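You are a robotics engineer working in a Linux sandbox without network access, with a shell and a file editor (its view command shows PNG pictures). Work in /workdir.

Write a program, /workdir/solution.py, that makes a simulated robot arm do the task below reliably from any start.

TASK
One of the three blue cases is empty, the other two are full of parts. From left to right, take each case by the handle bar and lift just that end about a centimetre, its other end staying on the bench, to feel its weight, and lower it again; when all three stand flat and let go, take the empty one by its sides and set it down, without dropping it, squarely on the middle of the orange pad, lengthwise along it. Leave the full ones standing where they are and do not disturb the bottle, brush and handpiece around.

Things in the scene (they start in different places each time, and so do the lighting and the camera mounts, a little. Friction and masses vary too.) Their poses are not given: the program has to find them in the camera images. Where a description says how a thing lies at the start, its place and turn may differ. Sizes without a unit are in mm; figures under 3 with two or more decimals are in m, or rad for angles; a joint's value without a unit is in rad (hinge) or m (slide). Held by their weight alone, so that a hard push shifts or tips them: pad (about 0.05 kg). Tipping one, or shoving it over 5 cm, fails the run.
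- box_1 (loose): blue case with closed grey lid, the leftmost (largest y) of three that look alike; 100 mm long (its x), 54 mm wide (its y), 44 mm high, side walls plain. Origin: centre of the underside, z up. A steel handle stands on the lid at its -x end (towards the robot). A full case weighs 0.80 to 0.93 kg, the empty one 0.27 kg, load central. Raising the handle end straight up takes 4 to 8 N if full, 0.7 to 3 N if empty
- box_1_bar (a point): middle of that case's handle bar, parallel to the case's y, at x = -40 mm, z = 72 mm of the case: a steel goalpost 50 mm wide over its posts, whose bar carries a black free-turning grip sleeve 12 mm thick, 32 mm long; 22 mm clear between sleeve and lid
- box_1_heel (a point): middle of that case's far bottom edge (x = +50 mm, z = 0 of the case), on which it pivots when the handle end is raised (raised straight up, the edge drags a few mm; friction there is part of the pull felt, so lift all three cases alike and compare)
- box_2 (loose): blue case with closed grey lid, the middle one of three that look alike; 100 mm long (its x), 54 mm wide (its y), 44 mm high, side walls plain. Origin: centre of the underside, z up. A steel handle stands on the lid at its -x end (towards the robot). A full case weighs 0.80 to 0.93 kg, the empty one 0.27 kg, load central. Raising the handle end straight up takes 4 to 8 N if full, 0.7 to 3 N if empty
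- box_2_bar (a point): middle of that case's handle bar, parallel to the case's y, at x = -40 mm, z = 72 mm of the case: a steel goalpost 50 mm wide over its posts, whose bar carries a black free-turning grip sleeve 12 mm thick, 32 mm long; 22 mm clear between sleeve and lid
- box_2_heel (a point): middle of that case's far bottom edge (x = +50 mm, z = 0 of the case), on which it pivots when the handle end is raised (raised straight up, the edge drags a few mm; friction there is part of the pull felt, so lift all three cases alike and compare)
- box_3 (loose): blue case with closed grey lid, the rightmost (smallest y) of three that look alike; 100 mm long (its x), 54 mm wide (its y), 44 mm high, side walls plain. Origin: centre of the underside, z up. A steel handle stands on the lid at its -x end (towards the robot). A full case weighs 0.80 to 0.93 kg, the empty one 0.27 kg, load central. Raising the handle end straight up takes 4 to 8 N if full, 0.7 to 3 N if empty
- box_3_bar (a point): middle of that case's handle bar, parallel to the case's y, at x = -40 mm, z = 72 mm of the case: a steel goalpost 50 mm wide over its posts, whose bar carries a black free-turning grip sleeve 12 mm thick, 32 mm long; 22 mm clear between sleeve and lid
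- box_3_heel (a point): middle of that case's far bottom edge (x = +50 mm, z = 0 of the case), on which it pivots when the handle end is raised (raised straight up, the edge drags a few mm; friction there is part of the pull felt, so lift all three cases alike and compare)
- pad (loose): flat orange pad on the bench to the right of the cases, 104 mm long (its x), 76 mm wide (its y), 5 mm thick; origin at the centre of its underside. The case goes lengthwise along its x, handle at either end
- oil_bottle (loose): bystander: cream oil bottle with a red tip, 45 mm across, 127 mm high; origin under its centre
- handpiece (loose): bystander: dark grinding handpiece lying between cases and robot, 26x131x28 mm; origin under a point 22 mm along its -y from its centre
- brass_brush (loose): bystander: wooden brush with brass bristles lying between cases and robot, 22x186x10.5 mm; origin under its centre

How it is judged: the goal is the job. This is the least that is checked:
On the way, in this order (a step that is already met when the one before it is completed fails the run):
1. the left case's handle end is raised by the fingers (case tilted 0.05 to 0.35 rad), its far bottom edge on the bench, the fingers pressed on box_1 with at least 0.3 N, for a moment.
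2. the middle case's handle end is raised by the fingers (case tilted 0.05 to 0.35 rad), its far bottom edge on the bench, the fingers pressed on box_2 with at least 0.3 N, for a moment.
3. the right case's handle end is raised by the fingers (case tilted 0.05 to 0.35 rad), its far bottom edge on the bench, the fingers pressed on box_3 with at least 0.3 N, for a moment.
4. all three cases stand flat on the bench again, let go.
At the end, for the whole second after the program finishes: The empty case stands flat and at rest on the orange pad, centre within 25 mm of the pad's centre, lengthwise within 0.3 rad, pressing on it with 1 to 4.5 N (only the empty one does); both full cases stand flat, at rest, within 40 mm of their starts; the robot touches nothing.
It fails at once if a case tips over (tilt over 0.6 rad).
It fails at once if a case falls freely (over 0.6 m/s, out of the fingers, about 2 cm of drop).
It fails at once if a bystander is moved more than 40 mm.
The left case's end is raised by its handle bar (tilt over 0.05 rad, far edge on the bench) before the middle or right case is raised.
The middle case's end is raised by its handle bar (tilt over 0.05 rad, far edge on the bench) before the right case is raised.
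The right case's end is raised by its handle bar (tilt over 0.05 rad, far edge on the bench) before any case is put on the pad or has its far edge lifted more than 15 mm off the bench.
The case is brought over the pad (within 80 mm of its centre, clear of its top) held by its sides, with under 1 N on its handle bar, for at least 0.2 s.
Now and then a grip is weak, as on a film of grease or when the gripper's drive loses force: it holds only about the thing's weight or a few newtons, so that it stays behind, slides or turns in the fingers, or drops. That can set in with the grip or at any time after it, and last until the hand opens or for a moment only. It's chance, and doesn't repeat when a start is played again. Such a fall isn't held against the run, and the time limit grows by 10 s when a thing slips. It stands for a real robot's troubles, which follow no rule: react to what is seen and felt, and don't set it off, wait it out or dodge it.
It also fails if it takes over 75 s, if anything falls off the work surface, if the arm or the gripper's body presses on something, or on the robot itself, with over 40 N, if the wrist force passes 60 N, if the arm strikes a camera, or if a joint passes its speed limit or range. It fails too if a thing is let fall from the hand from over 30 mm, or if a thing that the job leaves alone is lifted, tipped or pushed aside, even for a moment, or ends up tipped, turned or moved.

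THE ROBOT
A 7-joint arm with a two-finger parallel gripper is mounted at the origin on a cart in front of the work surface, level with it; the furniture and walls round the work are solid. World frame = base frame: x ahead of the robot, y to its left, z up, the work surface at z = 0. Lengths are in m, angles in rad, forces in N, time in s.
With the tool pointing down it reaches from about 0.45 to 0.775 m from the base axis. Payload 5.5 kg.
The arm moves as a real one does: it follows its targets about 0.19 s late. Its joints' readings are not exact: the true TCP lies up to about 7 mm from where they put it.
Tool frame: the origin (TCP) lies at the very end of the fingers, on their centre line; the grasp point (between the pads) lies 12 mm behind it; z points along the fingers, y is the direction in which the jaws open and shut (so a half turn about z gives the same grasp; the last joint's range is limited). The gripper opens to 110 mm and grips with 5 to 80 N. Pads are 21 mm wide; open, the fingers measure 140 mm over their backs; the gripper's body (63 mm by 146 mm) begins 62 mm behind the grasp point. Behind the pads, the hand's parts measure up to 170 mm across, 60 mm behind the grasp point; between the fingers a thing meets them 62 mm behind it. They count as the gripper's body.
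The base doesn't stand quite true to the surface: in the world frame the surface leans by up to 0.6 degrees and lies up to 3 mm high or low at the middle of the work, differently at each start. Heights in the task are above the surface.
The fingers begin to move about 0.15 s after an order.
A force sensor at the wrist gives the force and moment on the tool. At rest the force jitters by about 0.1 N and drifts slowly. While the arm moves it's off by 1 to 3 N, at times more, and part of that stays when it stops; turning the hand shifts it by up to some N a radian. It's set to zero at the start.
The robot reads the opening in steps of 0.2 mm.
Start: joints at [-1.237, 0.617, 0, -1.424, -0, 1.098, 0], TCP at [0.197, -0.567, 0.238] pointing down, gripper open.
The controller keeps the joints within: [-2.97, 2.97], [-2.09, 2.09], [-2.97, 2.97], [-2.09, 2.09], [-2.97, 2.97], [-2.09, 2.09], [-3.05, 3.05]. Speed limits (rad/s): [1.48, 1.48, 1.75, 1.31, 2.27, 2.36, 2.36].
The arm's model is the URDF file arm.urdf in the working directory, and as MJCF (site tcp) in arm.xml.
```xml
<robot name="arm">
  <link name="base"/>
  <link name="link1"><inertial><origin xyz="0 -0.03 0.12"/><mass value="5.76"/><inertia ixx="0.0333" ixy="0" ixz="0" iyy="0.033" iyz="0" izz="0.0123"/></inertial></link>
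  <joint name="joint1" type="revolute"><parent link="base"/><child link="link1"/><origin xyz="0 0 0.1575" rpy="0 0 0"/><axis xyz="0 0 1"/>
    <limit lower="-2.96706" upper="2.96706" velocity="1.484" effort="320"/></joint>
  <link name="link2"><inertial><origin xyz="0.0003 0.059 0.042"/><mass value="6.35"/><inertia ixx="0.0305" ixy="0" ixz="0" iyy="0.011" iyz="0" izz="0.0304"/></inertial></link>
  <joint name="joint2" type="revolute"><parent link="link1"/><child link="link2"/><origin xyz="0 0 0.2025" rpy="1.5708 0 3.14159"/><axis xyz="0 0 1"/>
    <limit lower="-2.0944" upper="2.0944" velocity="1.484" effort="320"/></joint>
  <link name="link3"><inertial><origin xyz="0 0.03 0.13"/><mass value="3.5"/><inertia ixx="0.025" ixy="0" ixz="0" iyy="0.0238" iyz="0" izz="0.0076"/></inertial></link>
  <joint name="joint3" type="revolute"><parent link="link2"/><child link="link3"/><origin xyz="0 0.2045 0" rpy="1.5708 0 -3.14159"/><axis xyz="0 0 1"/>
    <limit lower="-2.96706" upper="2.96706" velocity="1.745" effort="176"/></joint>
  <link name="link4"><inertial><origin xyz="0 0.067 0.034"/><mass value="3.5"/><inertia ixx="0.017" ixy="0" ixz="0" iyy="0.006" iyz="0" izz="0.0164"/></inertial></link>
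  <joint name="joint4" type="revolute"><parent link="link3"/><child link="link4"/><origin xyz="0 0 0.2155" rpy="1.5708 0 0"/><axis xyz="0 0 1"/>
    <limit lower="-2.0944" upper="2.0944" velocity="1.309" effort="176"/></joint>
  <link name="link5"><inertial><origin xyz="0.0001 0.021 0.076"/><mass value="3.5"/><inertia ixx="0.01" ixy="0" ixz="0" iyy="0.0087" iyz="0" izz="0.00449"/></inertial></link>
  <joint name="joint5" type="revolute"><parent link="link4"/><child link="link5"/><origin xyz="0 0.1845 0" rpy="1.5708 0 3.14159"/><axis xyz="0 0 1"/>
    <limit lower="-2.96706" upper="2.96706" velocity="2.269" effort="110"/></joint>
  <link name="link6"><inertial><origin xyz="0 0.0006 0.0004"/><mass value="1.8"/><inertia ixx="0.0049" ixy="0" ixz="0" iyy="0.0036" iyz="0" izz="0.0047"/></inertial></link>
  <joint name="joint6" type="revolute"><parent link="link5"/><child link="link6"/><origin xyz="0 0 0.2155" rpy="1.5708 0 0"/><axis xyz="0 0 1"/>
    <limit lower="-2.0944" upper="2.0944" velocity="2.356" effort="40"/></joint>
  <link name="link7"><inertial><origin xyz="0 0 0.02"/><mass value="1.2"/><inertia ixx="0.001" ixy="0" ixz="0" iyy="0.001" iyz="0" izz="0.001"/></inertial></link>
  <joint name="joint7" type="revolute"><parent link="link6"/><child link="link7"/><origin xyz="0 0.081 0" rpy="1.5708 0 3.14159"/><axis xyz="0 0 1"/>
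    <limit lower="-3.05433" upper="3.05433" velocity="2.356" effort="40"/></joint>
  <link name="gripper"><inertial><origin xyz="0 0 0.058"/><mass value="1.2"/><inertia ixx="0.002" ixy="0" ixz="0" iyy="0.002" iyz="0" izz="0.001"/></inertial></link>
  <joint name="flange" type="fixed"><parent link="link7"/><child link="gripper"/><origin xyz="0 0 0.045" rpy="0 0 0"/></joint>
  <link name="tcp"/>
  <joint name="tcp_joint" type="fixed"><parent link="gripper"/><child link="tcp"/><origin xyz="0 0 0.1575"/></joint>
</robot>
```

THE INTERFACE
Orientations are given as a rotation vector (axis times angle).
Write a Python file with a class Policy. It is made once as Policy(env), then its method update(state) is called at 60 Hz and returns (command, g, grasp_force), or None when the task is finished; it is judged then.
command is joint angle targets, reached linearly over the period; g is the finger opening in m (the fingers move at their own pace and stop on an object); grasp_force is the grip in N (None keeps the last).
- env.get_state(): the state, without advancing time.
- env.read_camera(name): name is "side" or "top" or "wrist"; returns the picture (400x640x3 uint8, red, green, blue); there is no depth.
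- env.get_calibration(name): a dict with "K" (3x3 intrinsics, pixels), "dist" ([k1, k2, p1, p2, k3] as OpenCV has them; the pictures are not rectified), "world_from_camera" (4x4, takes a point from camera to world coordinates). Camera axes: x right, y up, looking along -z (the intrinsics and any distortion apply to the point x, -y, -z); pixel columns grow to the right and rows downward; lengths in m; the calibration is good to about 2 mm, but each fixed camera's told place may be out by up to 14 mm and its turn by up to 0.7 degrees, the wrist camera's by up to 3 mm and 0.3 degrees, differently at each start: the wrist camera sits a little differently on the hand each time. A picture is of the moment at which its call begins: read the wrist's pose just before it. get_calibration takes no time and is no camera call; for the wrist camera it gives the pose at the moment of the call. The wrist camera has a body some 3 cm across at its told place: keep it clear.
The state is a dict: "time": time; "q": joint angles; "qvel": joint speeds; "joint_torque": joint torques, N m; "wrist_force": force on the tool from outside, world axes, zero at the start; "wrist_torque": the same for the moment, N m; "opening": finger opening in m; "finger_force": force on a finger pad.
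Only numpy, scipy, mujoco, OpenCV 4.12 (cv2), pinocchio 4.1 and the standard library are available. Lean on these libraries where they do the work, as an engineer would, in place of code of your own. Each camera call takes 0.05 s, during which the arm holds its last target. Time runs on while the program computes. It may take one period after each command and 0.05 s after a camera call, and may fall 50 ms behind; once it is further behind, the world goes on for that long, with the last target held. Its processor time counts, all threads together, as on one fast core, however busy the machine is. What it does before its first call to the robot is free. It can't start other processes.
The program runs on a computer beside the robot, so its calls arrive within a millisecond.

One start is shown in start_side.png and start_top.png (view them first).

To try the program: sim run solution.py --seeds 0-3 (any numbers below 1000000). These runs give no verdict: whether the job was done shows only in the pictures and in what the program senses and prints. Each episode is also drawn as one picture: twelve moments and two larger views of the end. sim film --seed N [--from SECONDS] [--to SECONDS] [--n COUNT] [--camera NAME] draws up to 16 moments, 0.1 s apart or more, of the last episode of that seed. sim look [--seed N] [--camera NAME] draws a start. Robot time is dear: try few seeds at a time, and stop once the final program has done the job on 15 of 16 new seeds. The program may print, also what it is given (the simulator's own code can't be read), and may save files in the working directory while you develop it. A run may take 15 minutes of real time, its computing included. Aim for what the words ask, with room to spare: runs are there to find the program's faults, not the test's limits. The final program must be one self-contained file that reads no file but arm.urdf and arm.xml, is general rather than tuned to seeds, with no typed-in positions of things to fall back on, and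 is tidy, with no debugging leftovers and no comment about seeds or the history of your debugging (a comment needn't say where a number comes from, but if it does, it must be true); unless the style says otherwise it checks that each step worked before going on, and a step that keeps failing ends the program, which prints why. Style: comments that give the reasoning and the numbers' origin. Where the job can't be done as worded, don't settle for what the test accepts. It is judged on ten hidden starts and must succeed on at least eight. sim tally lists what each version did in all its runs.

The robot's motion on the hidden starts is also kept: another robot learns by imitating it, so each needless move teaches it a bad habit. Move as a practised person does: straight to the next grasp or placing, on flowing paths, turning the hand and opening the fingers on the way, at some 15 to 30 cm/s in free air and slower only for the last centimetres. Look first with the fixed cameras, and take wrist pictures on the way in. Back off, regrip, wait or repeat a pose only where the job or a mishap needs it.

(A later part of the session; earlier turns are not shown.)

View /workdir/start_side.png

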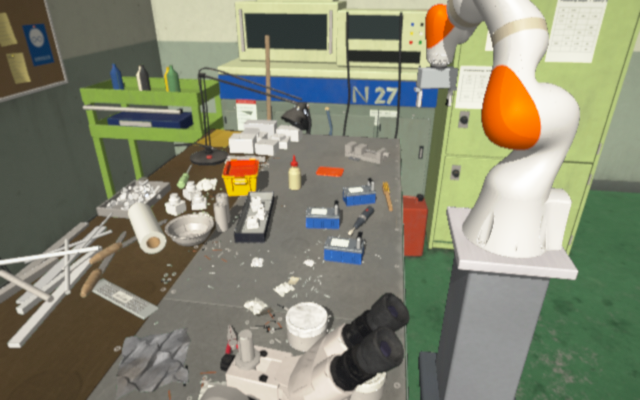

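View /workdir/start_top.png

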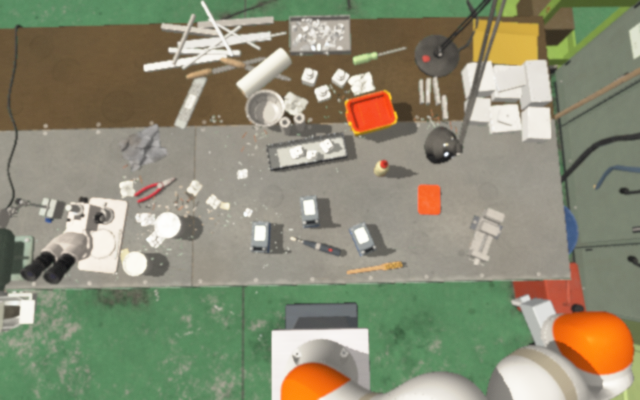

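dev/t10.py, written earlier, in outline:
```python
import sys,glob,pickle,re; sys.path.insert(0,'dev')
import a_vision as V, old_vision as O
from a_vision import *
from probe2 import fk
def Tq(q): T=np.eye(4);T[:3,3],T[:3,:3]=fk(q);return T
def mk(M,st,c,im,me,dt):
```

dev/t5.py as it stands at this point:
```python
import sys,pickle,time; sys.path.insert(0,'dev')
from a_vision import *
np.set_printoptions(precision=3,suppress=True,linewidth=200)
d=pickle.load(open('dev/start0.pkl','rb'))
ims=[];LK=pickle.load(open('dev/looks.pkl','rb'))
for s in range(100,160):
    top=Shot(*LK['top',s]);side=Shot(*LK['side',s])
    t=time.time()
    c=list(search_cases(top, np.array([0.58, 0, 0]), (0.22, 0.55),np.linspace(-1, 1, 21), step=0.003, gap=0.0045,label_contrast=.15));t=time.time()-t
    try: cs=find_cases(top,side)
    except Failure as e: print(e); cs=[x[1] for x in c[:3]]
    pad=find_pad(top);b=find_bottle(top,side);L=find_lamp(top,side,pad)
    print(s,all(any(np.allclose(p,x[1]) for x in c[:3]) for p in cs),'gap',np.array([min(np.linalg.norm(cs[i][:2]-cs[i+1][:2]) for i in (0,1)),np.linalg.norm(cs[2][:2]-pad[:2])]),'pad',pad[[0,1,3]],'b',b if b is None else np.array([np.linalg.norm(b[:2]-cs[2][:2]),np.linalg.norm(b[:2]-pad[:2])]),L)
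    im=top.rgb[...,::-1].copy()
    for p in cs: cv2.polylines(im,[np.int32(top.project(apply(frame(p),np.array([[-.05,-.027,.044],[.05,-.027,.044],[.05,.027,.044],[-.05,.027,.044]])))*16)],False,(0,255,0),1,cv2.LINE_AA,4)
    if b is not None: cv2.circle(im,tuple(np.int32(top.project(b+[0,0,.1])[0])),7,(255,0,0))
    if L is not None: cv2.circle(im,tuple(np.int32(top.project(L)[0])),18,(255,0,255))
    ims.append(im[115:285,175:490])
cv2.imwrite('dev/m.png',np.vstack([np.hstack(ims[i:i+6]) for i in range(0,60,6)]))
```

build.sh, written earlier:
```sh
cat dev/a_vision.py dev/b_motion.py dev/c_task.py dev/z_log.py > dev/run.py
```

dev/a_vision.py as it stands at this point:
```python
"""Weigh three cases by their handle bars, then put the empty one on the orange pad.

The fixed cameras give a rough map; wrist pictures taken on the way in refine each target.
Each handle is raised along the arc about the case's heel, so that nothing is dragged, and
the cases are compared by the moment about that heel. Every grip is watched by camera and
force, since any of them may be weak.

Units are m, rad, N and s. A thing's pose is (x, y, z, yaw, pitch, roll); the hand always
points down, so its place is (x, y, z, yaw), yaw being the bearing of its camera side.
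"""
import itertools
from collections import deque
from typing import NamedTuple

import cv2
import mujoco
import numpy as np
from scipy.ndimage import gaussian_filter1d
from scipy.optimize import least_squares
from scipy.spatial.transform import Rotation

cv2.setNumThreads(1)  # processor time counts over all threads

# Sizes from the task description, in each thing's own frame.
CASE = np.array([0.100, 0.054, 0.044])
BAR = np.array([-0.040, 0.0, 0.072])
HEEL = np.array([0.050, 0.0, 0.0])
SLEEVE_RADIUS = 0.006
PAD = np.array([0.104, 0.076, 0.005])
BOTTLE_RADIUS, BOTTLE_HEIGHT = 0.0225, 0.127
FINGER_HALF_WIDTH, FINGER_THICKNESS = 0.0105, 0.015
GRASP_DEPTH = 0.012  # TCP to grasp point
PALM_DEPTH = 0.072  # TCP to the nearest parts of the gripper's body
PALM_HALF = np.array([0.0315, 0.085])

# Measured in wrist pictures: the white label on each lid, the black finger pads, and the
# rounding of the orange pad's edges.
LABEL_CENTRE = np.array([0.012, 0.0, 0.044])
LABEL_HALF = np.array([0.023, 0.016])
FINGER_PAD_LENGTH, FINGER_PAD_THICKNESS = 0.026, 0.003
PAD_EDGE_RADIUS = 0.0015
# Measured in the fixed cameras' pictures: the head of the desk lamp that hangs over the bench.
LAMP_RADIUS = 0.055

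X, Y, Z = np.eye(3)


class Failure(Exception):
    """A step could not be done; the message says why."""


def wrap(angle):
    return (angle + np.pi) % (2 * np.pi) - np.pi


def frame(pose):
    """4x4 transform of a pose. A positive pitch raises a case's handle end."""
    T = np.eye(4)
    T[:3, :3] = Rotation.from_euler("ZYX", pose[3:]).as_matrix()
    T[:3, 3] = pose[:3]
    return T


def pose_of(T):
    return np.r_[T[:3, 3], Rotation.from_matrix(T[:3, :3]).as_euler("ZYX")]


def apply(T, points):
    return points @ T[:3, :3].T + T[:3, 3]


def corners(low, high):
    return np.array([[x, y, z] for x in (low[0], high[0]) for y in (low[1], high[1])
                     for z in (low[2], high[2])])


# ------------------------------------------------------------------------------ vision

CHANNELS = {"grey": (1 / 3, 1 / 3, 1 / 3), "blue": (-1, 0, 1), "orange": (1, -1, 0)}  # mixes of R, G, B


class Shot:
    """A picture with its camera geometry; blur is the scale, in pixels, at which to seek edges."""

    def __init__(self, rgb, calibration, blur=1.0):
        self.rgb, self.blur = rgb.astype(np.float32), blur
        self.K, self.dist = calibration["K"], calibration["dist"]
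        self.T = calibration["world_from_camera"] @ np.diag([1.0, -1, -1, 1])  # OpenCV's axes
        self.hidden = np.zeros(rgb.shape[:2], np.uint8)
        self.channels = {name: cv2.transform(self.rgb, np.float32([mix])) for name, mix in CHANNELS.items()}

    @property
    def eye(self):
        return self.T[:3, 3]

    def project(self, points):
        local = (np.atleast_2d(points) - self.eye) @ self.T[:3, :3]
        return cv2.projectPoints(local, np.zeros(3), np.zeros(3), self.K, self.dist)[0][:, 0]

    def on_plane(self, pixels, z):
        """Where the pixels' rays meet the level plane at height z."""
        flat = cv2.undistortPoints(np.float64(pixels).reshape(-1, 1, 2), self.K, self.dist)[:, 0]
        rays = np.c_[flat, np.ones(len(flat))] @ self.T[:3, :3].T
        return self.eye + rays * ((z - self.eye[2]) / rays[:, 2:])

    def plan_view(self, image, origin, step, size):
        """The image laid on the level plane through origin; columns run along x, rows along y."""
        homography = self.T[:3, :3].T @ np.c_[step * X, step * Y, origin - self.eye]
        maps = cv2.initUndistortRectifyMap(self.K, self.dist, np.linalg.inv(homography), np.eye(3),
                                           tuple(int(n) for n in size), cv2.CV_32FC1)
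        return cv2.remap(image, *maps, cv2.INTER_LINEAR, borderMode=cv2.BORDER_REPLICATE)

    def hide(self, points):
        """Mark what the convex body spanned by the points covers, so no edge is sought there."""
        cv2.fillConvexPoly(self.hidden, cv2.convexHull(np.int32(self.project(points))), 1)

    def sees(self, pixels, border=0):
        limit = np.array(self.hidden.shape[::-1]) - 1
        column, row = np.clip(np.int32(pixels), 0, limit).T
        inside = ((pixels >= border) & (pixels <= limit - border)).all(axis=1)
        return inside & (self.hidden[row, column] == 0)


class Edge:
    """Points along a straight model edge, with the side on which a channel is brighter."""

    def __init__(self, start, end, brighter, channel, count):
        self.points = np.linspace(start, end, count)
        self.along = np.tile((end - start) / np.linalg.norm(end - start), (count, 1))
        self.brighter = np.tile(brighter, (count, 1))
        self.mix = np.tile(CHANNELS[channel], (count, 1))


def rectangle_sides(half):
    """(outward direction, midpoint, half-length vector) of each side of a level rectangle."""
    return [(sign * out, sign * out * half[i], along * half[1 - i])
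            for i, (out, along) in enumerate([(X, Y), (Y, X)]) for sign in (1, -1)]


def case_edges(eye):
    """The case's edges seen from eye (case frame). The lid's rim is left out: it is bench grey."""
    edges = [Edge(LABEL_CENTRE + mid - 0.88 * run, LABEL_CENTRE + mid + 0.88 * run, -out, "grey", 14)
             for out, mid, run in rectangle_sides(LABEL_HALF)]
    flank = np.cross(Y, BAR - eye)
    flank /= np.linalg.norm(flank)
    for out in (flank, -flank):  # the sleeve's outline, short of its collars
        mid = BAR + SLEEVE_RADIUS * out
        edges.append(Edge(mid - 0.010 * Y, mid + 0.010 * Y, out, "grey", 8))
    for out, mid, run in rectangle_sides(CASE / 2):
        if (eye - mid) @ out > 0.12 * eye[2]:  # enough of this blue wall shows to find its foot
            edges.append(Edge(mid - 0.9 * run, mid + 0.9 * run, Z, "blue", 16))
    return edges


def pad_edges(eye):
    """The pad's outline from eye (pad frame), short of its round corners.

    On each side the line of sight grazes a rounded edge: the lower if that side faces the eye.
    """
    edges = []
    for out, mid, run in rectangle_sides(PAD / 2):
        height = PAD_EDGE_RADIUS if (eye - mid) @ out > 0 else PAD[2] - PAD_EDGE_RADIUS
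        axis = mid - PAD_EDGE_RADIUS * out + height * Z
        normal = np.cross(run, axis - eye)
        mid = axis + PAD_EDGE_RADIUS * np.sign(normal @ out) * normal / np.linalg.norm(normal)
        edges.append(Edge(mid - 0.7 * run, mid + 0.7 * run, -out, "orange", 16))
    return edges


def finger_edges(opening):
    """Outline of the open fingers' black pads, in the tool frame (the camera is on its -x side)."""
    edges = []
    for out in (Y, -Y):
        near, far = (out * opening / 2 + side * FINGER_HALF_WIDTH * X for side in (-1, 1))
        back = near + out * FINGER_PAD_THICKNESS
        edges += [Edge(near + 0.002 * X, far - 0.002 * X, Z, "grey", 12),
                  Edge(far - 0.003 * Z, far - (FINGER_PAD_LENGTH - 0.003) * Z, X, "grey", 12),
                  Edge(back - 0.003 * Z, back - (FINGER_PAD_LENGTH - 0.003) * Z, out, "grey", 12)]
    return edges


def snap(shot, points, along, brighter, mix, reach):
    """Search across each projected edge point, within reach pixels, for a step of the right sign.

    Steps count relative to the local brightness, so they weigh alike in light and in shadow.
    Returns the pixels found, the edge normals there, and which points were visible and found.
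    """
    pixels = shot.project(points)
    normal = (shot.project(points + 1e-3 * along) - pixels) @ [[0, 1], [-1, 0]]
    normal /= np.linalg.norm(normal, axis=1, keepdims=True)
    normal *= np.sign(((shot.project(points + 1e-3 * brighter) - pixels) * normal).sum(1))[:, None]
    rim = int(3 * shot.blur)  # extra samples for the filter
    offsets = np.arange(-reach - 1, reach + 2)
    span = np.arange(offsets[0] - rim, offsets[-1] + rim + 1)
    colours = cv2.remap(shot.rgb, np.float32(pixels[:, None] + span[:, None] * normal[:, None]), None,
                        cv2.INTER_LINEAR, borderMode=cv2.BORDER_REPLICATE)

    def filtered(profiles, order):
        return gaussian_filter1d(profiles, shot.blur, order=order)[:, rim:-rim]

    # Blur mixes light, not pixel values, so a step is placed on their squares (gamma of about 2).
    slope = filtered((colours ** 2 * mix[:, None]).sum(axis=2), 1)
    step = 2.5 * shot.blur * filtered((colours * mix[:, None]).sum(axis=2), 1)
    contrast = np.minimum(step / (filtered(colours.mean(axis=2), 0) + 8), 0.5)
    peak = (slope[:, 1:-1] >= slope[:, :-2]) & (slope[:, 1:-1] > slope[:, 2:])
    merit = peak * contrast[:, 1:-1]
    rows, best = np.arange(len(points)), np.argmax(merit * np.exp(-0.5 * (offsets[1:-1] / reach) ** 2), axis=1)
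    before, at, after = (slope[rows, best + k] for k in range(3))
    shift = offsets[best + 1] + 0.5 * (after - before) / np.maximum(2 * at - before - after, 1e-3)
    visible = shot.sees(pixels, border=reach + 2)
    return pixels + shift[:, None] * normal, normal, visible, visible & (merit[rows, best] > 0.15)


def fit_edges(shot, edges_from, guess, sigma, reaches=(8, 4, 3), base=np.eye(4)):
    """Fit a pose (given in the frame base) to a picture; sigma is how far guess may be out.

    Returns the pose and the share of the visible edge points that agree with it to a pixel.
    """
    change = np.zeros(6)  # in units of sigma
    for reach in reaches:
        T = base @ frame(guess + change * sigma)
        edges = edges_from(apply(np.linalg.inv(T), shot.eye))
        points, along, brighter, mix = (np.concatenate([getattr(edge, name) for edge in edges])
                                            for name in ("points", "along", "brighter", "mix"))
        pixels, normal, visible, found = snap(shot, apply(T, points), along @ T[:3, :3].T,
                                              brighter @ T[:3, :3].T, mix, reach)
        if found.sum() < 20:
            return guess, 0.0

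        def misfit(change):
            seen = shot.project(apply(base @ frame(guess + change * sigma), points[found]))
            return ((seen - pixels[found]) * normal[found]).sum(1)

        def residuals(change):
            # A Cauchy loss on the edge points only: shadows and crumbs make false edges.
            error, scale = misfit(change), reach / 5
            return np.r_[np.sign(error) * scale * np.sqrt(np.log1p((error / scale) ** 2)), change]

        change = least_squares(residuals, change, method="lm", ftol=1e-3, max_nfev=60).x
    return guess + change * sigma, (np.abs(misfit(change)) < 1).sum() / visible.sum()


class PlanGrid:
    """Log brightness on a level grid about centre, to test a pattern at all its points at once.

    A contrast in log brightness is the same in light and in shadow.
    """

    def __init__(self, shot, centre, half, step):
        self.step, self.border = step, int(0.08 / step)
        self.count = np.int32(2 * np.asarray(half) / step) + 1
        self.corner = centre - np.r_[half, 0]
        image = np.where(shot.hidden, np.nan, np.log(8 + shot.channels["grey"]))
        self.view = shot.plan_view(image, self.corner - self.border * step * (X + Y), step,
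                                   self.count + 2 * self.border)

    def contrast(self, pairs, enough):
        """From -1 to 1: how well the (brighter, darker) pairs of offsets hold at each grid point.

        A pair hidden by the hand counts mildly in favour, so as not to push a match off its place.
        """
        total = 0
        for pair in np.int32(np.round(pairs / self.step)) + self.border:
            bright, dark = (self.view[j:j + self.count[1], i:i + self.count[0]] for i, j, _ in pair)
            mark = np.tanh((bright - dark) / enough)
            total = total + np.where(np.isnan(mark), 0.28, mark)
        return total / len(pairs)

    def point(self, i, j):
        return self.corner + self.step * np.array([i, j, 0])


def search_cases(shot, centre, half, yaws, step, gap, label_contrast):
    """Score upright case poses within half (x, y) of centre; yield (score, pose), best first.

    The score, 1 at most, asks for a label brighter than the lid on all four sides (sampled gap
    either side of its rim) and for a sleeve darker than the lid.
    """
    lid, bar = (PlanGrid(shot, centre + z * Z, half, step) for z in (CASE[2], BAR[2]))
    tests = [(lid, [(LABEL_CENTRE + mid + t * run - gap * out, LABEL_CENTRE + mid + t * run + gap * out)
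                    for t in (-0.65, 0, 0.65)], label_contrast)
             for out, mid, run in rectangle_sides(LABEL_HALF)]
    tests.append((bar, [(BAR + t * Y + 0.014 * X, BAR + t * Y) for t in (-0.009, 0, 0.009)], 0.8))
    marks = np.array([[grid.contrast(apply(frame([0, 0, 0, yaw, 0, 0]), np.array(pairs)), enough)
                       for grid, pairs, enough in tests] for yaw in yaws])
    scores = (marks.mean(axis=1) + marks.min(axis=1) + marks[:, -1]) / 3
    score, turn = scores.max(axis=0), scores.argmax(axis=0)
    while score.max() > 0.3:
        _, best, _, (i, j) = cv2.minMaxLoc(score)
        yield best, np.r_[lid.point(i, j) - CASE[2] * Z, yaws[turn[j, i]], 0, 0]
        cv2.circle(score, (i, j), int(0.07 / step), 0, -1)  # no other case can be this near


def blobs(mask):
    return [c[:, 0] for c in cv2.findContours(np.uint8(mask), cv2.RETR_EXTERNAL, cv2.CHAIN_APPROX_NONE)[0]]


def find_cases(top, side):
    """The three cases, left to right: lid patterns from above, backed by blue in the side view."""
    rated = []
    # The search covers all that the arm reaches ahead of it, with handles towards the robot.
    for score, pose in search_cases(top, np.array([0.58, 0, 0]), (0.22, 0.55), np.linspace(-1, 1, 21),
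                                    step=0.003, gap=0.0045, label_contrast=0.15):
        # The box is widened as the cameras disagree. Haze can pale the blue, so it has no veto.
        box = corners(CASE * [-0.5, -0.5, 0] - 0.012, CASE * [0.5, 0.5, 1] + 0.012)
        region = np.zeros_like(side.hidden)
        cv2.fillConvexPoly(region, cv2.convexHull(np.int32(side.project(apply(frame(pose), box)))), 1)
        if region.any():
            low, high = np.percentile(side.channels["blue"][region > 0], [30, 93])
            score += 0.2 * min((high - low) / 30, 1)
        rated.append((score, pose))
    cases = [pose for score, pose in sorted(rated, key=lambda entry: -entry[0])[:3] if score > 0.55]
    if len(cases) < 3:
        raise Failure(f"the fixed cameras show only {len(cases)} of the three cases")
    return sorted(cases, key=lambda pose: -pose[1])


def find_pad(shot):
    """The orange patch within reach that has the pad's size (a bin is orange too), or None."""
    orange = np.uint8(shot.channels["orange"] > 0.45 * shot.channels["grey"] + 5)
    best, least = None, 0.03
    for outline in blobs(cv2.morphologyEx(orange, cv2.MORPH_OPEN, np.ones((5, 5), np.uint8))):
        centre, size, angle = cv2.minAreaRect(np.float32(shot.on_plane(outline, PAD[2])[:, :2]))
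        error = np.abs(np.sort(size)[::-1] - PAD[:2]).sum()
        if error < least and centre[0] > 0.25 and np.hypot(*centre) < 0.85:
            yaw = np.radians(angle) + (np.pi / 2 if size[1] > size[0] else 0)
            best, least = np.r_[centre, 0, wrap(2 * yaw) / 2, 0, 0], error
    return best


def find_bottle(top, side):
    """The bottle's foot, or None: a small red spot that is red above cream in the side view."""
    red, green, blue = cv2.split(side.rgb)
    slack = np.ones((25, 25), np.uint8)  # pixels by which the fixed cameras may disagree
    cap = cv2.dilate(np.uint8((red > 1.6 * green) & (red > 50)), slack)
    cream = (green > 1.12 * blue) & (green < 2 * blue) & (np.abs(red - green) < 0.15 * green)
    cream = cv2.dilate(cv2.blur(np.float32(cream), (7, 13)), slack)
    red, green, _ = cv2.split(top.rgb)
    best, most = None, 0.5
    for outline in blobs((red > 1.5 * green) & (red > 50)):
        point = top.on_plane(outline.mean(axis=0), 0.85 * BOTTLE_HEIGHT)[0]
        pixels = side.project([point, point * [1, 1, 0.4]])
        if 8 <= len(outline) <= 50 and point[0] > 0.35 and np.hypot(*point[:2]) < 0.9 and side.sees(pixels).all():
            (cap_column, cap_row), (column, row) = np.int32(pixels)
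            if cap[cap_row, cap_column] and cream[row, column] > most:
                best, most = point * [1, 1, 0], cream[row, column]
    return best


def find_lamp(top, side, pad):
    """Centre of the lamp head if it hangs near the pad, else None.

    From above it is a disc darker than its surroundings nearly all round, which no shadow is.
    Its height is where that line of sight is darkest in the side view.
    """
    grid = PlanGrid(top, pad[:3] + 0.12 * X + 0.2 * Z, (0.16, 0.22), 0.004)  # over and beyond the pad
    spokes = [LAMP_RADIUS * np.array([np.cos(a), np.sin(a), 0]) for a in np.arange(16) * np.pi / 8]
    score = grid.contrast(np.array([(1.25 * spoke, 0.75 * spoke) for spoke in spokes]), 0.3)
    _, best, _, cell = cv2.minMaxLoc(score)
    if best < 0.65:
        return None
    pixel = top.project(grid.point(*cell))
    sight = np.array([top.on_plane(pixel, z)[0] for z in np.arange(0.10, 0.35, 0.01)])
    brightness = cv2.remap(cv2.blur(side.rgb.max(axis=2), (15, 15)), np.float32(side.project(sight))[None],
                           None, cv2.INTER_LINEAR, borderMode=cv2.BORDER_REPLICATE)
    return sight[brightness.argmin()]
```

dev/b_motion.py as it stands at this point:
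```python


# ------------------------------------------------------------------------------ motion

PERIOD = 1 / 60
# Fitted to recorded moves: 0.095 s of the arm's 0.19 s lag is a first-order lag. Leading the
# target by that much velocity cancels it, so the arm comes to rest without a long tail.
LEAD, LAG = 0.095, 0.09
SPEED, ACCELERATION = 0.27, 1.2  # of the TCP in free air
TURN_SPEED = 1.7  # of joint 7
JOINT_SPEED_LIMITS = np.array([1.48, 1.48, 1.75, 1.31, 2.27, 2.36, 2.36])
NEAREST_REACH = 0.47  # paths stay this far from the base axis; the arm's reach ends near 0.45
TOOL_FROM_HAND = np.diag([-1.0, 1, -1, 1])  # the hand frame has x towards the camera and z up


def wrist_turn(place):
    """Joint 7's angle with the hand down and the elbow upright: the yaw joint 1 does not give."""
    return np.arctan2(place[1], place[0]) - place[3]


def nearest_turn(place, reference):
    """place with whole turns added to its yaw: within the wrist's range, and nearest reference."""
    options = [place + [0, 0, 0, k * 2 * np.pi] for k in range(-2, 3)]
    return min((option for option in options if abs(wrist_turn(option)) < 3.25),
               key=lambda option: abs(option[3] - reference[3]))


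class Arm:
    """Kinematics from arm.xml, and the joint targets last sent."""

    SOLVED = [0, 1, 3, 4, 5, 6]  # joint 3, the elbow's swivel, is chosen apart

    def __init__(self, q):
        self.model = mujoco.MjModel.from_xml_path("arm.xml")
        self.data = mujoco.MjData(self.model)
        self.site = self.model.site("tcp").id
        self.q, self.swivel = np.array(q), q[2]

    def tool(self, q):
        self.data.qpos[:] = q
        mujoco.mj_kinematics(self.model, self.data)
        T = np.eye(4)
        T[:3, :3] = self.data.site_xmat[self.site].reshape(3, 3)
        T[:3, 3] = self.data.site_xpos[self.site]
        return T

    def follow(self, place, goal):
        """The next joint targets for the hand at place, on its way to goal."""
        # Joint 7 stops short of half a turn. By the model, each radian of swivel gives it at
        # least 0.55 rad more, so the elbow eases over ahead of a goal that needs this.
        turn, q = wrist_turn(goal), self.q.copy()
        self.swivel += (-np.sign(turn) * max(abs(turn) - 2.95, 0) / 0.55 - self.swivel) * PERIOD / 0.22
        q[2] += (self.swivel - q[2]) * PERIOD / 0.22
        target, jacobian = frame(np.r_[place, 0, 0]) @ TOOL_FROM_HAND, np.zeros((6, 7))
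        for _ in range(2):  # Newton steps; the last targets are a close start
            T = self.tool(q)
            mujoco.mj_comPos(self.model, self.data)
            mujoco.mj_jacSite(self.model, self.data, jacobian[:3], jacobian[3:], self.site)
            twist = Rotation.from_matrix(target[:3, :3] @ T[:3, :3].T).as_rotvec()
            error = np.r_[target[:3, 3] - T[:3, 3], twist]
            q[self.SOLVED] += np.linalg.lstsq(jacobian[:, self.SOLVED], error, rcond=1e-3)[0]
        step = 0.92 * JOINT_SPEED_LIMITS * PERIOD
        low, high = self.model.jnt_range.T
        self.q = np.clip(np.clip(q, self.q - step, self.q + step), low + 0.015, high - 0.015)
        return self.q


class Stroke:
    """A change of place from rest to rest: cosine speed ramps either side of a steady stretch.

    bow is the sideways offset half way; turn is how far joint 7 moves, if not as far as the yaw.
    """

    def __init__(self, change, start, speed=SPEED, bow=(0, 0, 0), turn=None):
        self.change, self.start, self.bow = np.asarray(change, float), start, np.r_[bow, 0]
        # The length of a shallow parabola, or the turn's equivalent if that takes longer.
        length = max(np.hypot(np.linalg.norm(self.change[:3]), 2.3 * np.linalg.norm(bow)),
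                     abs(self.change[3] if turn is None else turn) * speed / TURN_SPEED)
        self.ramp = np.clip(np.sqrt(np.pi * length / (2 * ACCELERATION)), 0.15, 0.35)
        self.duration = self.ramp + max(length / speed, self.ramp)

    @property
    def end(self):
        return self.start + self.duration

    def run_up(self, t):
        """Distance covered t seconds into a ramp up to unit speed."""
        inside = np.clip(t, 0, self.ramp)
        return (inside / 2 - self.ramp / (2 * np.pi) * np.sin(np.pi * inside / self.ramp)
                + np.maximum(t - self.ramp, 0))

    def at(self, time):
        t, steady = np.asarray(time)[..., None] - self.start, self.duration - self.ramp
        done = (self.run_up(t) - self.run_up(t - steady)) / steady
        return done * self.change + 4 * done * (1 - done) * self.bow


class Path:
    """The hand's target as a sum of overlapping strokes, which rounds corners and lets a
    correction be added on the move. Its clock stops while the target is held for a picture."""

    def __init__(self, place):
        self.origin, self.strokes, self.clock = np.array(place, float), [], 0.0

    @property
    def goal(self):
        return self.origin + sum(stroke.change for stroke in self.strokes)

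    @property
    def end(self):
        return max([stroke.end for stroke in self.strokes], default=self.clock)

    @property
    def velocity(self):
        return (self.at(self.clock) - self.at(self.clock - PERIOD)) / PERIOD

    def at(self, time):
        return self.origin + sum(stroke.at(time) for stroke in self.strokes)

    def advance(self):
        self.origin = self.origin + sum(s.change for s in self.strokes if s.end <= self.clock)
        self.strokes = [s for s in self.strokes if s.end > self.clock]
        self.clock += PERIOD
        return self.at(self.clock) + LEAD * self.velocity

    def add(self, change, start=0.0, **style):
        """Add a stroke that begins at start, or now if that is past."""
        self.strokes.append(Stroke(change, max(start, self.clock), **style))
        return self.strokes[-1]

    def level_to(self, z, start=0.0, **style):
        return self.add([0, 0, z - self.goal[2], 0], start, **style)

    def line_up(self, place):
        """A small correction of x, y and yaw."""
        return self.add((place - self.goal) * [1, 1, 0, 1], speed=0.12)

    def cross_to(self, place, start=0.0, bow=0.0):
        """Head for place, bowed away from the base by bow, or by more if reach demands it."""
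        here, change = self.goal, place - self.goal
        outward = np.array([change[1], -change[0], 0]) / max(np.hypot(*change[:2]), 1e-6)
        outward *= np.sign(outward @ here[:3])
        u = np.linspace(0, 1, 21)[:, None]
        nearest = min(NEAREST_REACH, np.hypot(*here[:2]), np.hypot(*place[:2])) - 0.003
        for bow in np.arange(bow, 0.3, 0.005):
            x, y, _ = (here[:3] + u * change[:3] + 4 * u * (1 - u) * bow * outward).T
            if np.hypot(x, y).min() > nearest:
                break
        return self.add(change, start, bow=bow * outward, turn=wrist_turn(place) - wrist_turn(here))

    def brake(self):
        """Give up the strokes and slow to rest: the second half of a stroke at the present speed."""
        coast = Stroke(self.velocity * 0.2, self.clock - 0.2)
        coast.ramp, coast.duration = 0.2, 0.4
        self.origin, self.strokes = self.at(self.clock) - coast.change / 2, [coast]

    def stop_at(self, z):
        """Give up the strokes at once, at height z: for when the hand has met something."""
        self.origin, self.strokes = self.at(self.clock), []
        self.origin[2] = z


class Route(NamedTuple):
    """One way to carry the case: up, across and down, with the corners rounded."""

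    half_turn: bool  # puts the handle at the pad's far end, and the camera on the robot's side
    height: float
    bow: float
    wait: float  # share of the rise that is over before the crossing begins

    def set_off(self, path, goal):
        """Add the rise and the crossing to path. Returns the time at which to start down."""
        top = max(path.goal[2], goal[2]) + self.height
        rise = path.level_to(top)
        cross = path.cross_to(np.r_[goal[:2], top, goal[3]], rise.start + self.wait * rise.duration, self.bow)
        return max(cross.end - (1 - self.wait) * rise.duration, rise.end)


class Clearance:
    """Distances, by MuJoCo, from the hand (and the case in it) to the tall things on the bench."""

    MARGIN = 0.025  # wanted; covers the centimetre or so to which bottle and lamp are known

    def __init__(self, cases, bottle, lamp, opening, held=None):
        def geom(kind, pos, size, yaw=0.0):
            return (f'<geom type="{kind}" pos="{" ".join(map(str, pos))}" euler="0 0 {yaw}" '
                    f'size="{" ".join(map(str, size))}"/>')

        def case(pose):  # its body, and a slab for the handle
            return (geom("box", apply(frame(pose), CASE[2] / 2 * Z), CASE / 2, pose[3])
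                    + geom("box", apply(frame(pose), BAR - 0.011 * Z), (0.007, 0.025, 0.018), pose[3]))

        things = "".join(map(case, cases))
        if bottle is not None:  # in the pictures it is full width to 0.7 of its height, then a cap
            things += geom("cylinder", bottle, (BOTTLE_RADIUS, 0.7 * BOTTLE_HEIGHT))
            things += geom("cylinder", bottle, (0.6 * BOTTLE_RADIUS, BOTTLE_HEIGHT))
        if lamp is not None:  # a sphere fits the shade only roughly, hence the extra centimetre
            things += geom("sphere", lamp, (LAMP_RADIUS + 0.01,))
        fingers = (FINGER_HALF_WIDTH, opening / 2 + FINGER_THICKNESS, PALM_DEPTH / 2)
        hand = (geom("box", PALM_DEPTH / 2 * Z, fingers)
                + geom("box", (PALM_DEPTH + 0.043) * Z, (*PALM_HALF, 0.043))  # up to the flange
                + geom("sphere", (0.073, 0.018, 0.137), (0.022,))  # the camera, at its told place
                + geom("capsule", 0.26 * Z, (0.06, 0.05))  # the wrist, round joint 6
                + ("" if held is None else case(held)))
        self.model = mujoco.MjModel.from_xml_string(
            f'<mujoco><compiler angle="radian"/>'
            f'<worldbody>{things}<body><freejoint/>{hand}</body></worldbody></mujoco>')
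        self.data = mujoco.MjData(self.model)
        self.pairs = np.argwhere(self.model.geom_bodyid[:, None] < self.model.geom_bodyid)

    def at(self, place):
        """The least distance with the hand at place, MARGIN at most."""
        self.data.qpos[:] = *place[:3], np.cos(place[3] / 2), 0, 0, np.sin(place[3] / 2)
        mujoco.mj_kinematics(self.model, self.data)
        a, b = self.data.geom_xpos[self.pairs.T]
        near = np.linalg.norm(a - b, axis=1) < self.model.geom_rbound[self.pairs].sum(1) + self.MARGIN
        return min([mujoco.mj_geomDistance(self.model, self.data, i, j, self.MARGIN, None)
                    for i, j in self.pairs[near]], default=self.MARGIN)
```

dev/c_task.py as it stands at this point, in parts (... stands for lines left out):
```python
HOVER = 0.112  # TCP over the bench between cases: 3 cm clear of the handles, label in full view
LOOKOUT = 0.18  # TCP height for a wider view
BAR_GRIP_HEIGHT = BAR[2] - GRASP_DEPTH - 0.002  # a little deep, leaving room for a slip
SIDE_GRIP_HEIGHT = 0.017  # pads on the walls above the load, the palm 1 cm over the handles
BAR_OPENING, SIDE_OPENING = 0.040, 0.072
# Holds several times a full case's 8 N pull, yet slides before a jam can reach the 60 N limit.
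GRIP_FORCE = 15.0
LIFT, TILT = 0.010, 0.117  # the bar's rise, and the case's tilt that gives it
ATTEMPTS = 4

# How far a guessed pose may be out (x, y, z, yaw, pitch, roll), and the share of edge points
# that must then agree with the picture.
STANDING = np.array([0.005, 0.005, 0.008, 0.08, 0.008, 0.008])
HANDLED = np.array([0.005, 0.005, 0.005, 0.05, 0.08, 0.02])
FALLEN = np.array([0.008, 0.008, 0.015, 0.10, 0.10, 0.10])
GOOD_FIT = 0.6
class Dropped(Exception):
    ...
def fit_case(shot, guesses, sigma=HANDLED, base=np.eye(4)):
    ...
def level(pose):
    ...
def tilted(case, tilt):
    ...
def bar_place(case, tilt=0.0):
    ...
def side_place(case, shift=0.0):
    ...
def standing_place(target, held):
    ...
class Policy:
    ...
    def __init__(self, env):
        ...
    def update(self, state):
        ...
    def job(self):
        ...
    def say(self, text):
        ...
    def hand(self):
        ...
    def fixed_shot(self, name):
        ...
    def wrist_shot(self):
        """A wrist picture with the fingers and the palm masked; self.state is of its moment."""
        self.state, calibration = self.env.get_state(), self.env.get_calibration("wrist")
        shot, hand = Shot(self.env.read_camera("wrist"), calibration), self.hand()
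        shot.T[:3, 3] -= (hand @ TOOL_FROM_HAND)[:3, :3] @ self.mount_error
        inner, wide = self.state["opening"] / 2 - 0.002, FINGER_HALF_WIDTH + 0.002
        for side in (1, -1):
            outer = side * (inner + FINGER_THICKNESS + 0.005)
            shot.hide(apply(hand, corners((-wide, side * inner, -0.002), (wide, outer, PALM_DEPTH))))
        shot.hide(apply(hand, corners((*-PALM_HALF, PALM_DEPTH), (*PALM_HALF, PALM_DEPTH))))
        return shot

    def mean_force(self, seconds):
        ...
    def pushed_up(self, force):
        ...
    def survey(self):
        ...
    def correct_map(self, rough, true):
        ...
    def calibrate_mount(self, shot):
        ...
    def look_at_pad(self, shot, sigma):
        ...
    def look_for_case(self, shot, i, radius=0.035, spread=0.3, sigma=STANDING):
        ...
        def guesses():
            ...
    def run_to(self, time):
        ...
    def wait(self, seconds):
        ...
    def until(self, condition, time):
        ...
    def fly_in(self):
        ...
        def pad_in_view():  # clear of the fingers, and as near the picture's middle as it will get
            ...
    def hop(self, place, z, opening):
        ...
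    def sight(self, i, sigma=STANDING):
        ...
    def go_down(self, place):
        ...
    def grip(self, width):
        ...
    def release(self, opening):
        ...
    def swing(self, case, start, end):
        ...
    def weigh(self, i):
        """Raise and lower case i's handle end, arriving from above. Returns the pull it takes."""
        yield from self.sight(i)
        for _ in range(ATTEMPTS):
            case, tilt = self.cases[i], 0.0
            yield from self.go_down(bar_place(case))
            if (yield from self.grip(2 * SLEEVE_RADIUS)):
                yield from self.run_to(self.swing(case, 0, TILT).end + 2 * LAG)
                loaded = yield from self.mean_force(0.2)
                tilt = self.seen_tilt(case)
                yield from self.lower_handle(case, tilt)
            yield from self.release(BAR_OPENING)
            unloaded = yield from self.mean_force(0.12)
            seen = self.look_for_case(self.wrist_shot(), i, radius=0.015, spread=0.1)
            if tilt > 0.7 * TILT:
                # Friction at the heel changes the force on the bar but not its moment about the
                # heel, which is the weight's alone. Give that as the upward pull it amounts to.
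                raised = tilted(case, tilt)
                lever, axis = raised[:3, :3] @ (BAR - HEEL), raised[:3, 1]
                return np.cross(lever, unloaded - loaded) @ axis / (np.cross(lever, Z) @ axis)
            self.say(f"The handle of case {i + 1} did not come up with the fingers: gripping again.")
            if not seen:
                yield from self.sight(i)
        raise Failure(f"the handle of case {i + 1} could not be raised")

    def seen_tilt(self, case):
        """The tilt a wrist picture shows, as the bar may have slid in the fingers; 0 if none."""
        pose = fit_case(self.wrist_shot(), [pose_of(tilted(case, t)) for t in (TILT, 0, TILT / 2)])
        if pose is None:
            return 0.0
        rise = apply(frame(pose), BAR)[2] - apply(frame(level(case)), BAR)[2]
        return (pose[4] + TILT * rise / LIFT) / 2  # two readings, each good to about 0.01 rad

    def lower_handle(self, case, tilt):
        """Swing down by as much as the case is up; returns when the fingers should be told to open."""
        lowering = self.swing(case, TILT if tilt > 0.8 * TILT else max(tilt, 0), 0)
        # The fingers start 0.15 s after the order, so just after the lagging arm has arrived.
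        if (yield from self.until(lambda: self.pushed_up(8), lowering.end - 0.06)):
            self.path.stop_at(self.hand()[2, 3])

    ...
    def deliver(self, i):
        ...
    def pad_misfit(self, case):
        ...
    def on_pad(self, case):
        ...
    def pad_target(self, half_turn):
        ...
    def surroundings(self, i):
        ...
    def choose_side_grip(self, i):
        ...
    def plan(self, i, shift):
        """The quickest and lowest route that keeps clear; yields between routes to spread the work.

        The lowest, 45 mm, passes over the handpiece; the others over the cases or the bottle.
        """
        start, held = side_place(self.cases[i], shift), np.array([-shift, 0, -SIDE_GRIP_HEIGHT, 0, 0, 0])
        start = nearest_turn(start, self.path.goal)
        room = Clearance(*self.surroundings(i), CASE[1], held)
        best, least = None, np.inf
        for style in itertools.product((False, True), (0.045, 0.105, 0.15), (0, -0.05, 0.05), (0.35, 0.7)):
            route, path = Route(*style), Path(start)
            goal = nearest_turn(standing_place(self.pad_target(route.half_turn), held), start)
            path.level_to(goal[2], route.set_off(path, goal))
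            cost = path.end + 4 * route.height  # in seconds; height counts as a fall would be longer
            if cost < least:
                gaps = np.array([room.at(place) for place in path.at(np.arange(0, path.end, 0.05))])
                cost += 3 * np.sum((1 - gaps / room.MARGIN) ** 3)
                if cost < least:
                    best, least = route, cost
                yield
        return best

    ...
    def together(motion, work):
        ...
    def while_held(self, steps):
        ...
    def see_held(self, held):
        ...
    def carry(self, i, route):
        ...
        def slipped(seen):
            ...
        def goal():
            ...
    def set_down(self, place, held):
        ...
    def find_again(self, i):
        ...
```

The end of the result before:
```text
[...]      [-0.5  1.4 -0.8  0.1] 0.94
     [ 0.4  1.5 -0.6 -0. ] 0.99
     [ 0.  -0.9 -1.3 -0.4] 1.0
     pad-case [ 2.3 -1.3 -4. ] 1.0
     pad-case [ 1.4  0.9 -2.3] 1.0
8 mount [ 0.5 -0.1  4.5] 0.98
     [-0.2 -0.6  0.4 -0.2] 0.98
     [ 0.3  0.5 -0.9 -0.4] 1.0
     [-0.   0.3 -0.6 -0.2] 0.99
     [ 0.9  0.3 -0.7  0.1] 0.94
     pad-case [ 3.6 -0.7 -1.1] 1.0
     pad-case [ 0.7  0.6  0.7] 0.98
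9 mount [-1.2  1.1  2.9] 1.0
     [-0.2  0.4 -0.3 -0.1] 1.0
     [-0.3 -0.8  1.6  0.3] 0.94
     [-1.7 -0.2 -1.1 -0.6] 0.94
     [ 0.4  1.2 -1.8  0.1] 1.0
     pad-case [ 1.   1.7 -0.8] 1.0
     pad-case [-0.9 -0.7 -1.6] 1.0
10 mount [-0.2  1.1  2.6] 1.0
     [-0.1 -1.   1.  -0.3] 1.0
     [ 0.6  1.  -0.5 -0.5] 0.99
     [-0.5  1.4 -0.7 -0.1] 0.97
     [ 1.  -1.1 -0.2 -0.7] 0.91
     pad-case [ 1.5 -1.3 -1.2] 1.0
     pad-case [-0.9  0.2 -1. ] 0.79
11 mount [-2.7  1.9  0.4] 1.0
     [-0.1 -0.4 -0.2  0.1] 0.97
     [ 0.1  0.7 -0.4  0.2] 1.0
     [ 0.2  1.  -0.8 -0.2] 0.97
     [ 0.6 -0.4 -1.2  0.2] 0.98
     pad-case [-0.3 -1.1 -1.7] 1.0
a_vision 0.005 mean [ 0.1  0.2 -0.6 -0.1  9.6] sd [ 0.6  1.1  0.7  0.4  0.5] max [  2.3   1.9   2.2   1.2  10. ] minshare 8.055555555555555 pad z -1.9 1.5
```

```bash
cd /workdir; sed -i 's/colours \*\* 2 \* mix/colours ** GAMMA * mix/; s/^X, Y, Z = np.eye(3)/GAMMA = 2\nX, Y, Z = np.eye(3)/' dev/a_vision.py; cat > dev/t11.py <<'E'
from t10 import *
for g in (1,1.4,2):
  for r in (.0015,.002,.0025):
    V.GAMMA=g;V.PAD_EDGE_RADIUS=r;print(g,r,end=' ');run(V,0,0)
E
PYTHONPATH=dev python3 dev/t11.py
```

```text
Traceback (most recent call last):
  File "/workdir/dev/t11.py", line 1, in <module>
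    from t10 import *
  File "/workdir/dev/t10.py", line 2, in <module>
    import a_vision as V, old_vision as O
  File "/workdir/dev/a_vision.py", line 15, in <module>
    import cv2
ModuleNotFoundError: No module named 'cv2'
```

```bash
cd /workdir; python3 dev/t11.py
```

```text
1 0.0015 a_vision 0 mean [-0.1 -0.1  0.   0.1  9.7] sd [ 0.6  0.8  0.9  0.3  0.5] max [  2.8   2.4   3.8   1.2  10. ] minshare 8.194444444444445 pad z -0.9 1.3
1 0.002 a_vision 0 mean [-0.1 -0.1  0.   0.1  9.7] sd [ 0.6  0.8  0.9  0.3  0.5] max [  2.8   2.4   3.8   1.2  10. ] minshare 8.194444444444445 pad z -0.3 1.2
1 0.0025 a_vision 0 mean [-0.1 -0.1  0.   0.1  9.7] sd [ 0.6  0.8  0.9  0.3  0.5] max [  2.8   2.4   3.8   1.2  10. ] minshare 8.194444444444445 pad z 0.4 1.1
1.4 0.0015 a_vision 0 mean [-0.   0.  -0.2  0.   9.7] sd [ 0.6  0.7  0.6  0.3  0.4] max [  2.9   2.1   2.4   1.1  10. ] minshare 8.55072463768116 pad z -1.3 1.4
1.4 0.002 a_vision 0 mean [-0.   0.  -0.2  0.   9.7] sd [ 0.6  0.7  0.6  0.3  0.4] max [  2.9   2.1   2.4   1.1  10. ] minshare 8.55072463768116 pad z -0.6 1.3
1.4 0.0025 a_vision 0 mean [-0.   0.  -0.2  0.   9.7] sd [ 0.6  0.7  0.6  0.3  0.4] max [  2.9   2.1   2.4   1.1  10. ] minshare 8.55072463768116 pad z 0.0 1.2
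2 0.0015 a_vision 0 mean [ 0.   0.1 -0.6 -0.   9.6] sd [ 0.6  0.6  0.7  0.4  0.5] max [  2.8   1.9   2.2   1.2  10. ] minshare 8.194444444444445 pad z -1.9 1.6
2 0.002 a_vision 0 mean [ 0.   0.1 -0.6 -0.   9.6] sd [ 0.6  0.6  0.7  0.4  0.5] max [  2.8   1.9   2.2   1.2  10. ] minshare 8.194444444444445 pad z -1.2 1.4
2 0.0025 a_vision 0 mean [ 0.   0.1 -0.6 -0.   9.6] sd [ 0.6  0.6  0.7  0.4  0.5] max [  2.8   1.9   2.2   1.2  10. ] minshare 8.194444444444445 pad z -0.5 1.2
```

```bash
cd /workdir; sed -i 's/colours \*\* GAMMA \* mix/colours ** 2 * mix/; /^GAMMA = 2$/d; s/^PAD_EDGE_RADIUS = 0.0015/PAD_EDGE_RADIUS = 0.0025/' dev/a_vision.py; python3 - <<'E'
def sub(s,a,b):
    assert s.count(a)==1,(s.count(a),a); return s.replace(a,b)
s=open('dev/a_vision.py').read()
s=sub(s,'''    brightness = cv2.remap(cv2.blur(side.rgb.max(axis=2), (15, 15)), np.float32(side.project(sight))[None],
                           None, cv2.INTER_LINEAR, borderMode=cv2.BORDER_REPLICATE)
''','''    # The erosion allows for the fixed cameras disagreeing by some pixels sideways.
    darkest = cv2.erode(cv2.blur(side.rgb.max(axis=2), (19, 19)), np.ones((1, 17), np.uint8))
    brightness = cv2.remap(darkest, np.float32(side.project(sight))[None], None, cv2.INTER_LINEAR,
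                           borderMode=cv2.BORDER_REPLICATE)
''')
open('dev/a_vision.py','w').write(s)
s=open('dev/b_motion.py').read()
s=sub(s,'''        if lamp is not None:  # a sphere fits the shade only roughly, hence the extra centimetre
            things += geom("sphere", lamp, (LAMP_RADIUS + 0.01,))''','''        if lamp is not None:  # drawn out upright, as its height is the least certain
            things += geom("capsule", lamp, (LAMP_RADIUS + 0.005, 0.02))''')
s=sub(s,"MARGIN = 0.025","MARGIN = 0.022")
open('dev/b_motion.py','w').write(s)
s=open('dev/c_task.py').read()
s=sub(s,'''        shot, hand = Shot(self.env.read_camera("wrist"), calibration), self.hand()
''','''        hand, soon = self.hand(), self.arm.tool(self.state["q"] + PERIOD * self.state["qvel"])
        # In pictures taken at full speed, edges were smeared over up to 8 pixels.
        speed = np.linalg.norm(soon[:3, 3] - hand[:3, 3]) / PERIOD
        shot = Shot(self.env.read_camera("wrist"), calibration, blur=np.hypot(1, 1.9 * speed / SPEED))
''')
s=sub(s,'''        if pose is None:
            return 0.0
        rise = apply(frame(pose), BAR)[2] - apply(frame(level(case)), BAR)[2]
        return (pose[4] + TILT * rise / LIFT) / 2  # two readings, each good to about 0.01 rad
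''','''        return 0.0 if pose is None else pose[4] - case[4]
''')
s=sub(s,"LIFT, TILT = 0.010, 0.117  # the bar's rise, and the case's tilt that gives it","TILT = 0.117  # raises the bar, 90 mm from the heel and 72 mm above it, by 10 mm")
s=sub(s,"if tilt > 0.7 * TILT:","if tilt > 0.65 * TILT:")
s=sub(s,"TILT if tilt > 0.8 * TILT else","TILT if tilt > 0.75 * TILT else")
s=sub(s,'''            cost = path.end + 4 * route.height  # in seconds; height counts as a fall would be longer
''','''            # In seconds, with charges for height (a fall would be longer) and for turning.
            cost = path.end + 4 * route.height + 0.3 * abs(goal[3] - start[3])
''')
open('dev/c_task.py','w').write(s)
E
python3 dev/t5.py | awk '{print $1,$2,$(NF-3),$(NF-2),$(NF-1),$NF}' | paste - - - ; sh dev/build.sh
cat > dev/drop.txt <<'E'

_Logged = Policy
class Policy(_Logged):
    t0 = None
    def carry(self, i, route):
        if self.t0 is None: self.t0 = self.state['time']
        yield from super().carry(i, route)
    def update(self, st):
        r = super().update(st)
        if r is not None and self.t0 is not None and DELAY <= st['time'] - self.t0 < DELAY + SPAN:
            return r[0], 0.058, r[2]
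        return r
E
(cat dev/run.py dev/drop.txt; echo "DELAY, SPAN = 0.0, 0.35") > dev/drop_a.py; (cat dev/run.py dev/drop.txt; echo "DELAY, SPAN = 1.1, 0.2") > dev/drop_b.py
sim run dev/drop_a.py --seeds 200; sim run dev/drop_b.py --seeds 205
```

```text
100 True 0.724 -0.398 0.18 ]	101 True 0.721 -0.396 0.19 ]	102 True 0.72 -0.389 0.19 ]
103 True 0.718 -0.393 0.19 ]	104 True 0.717 -0.388 0.19 ]	105 True 0.716 -0.394 0.19 ]
106 True 0.722 -0.388 0.19 ]	107 True 0.719 -0.387 0.19 ]	108 True 0.722 -0.385 0.19 ]
109 True 0.722 -0.391 0.19 ]	110 True 0.722 -0.391 0.19 ]	111 True 0.723 -0.389 0.19 ]
112 True 0.718 -0.393 0.19 ]	113 True 0.72 -0.397 0.18 ]	114 True 0.715 -0.392 0.19 ]
115 True 0.717 -0.391 0.19 ]	116 True 0.723 -0.389 0.19 ]	117 True 0.717 -0.382 0.2 ]
118 True 0.72 -0.391 0.19 ]	119 True 0.722 -0.392 0.19 ]	120 True 0.72 -0.399 0.18 ]
121 True 0.723 -0.395 0.19 ]	122 True b [0.185 0.269] None	123 True 0.723 -0.398 0.18 ]
124 True 0.72 -0.387 0.19 ]	125 True 0.719 -0.387 0.19 ]	126 True 0.72 -0.398 0.18 ]
127 True 0.716 -0.386 0.19 ]	128 True 0.721 -0.389 0.19 ]	129 True [ 0.72 -0.4 0.19]
130 True 0.721 -0.401 0.18 ]	131 True 0.72 -0.399 0.18 ]	132 True 0.724 -0.39 0.19 ]
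133 True 0.723 -0.4 0.18 ]	134 True 0.721 -0.393 0.18 ]	135 True 0.722 -0.391 0.18 ]
136 True 0.721 -0.387 0.19 ]	137 True 0.721 -0.389 0.19 ]	138 True 0.716 -0.391 0.18 ]
139 True b [0.218 0.299] None	140 True 0.721 -0.397 0.18 ]	141 True 0.718 -0.397 0.19 ]
142 True 0.72 -0.396 0.19 ]	143 True 0.718 -0.389 0.18 ]	144 True 0.716 -0.396 0.19 ]
145 True 0.717 -0.394 0.19 ]	146 True 0.719 -0.399 0.18 ]	147 True 0.723 -0.392 0.19 ]
148 True 0.706 -0.382 0.18 ]	149 True 0.719 -0.395 0.18 ]	150 True 0.713 -0.39 0.19 ]
151 True 0.715 -0.388 0.19 ]	152 True 0.718 -0.39 0.19 ]	153 True 0.724 -0.39 0.19 ]
154 True 0.727 -0.39 0.19 ]	155 True 0.718 -0.396 0.18 ]	156 True b [0.309 0.338] None
157 True 0.704 -0.385 0.19 ]	158 True 0.721 -0.389 0.19 ]	159 True 0.723 -0.384 0.19 ]
seed 200: ran (23.27 s, 0.07 s of it while the program computed)
  peaks (forces smoothed over 0.04 s; joint_speed as a share of its limit): {'wrist_N': 6.7, 'joint_speed': 0.72}
  printed:
    14.2 s: Pulls [5.2 5.  2.2] N: case 3 is the empty one.
    15.48 ROUTE Route(half_turn=False, height=0.045, bow=0, wait=0.35) 0 0.072 lamp [ 0.7133 -0.3917  0.1947] bottle [ 0.7336 -0.2077  0.0047]
    16.8 s: The grip is weak: putting the case back.
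    17.1 s: The case slipped out of the fingers: looking for it.
    17.5 s: The case is not yet square on the pad: taking it again.
    17.58 ROUTE Route(half_turn=False, height=0.045, bow=0, wait=0.35) 0 0.072 lamp [ 0.7133 -0.3917  0.1947] bottle [ 0.7336 -0.2077  0.0047]
    20.98 TOUCH mm 0.0409
    21.2 s: The case stands on the pad, 0.5 mm and 0.02 rad from true.
    log /workdir/dev/logs/12_3431.pkl
seed 200 drawn, picture: /workdir/pics/film_15_200.png
1 run
seed 205: ran (20.96 s, 0.09 s of it while the program computed)
  peaks (forces smoothed over 0.04 s; joint_speed as a share of its limit): {'wrist_N': 5.97, 'joint_speed': 0.72}
  printed:
    13.7 s: Pulls [5.3 1.9 5. ] N: case 2 is the empty one.
    14.74 ROUTE Route(half_turn=False, height=0.105, bow=0, wait=0.35) 0 0.072 lamp [ 0.7138 -0.3795  0.2038] bottle [ 0.6885 -0.1751  0.0038]
    17.2 s: The case slipped out of the fingers: looking for it.
    19.6 s: Giving up: the empty case is not to be seen standing; it may have tipped over.
    log /workdir/dev/logs/13_3450.pkl
seed 205 drawn, picture: /workdir/pics/film_16_205.png
1 run
[ WARN:0@6.943] global loadsave.cpp:1063 imwrite_ Unsupported depth image for selected encoder is fallbacked to CV_8U.
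```

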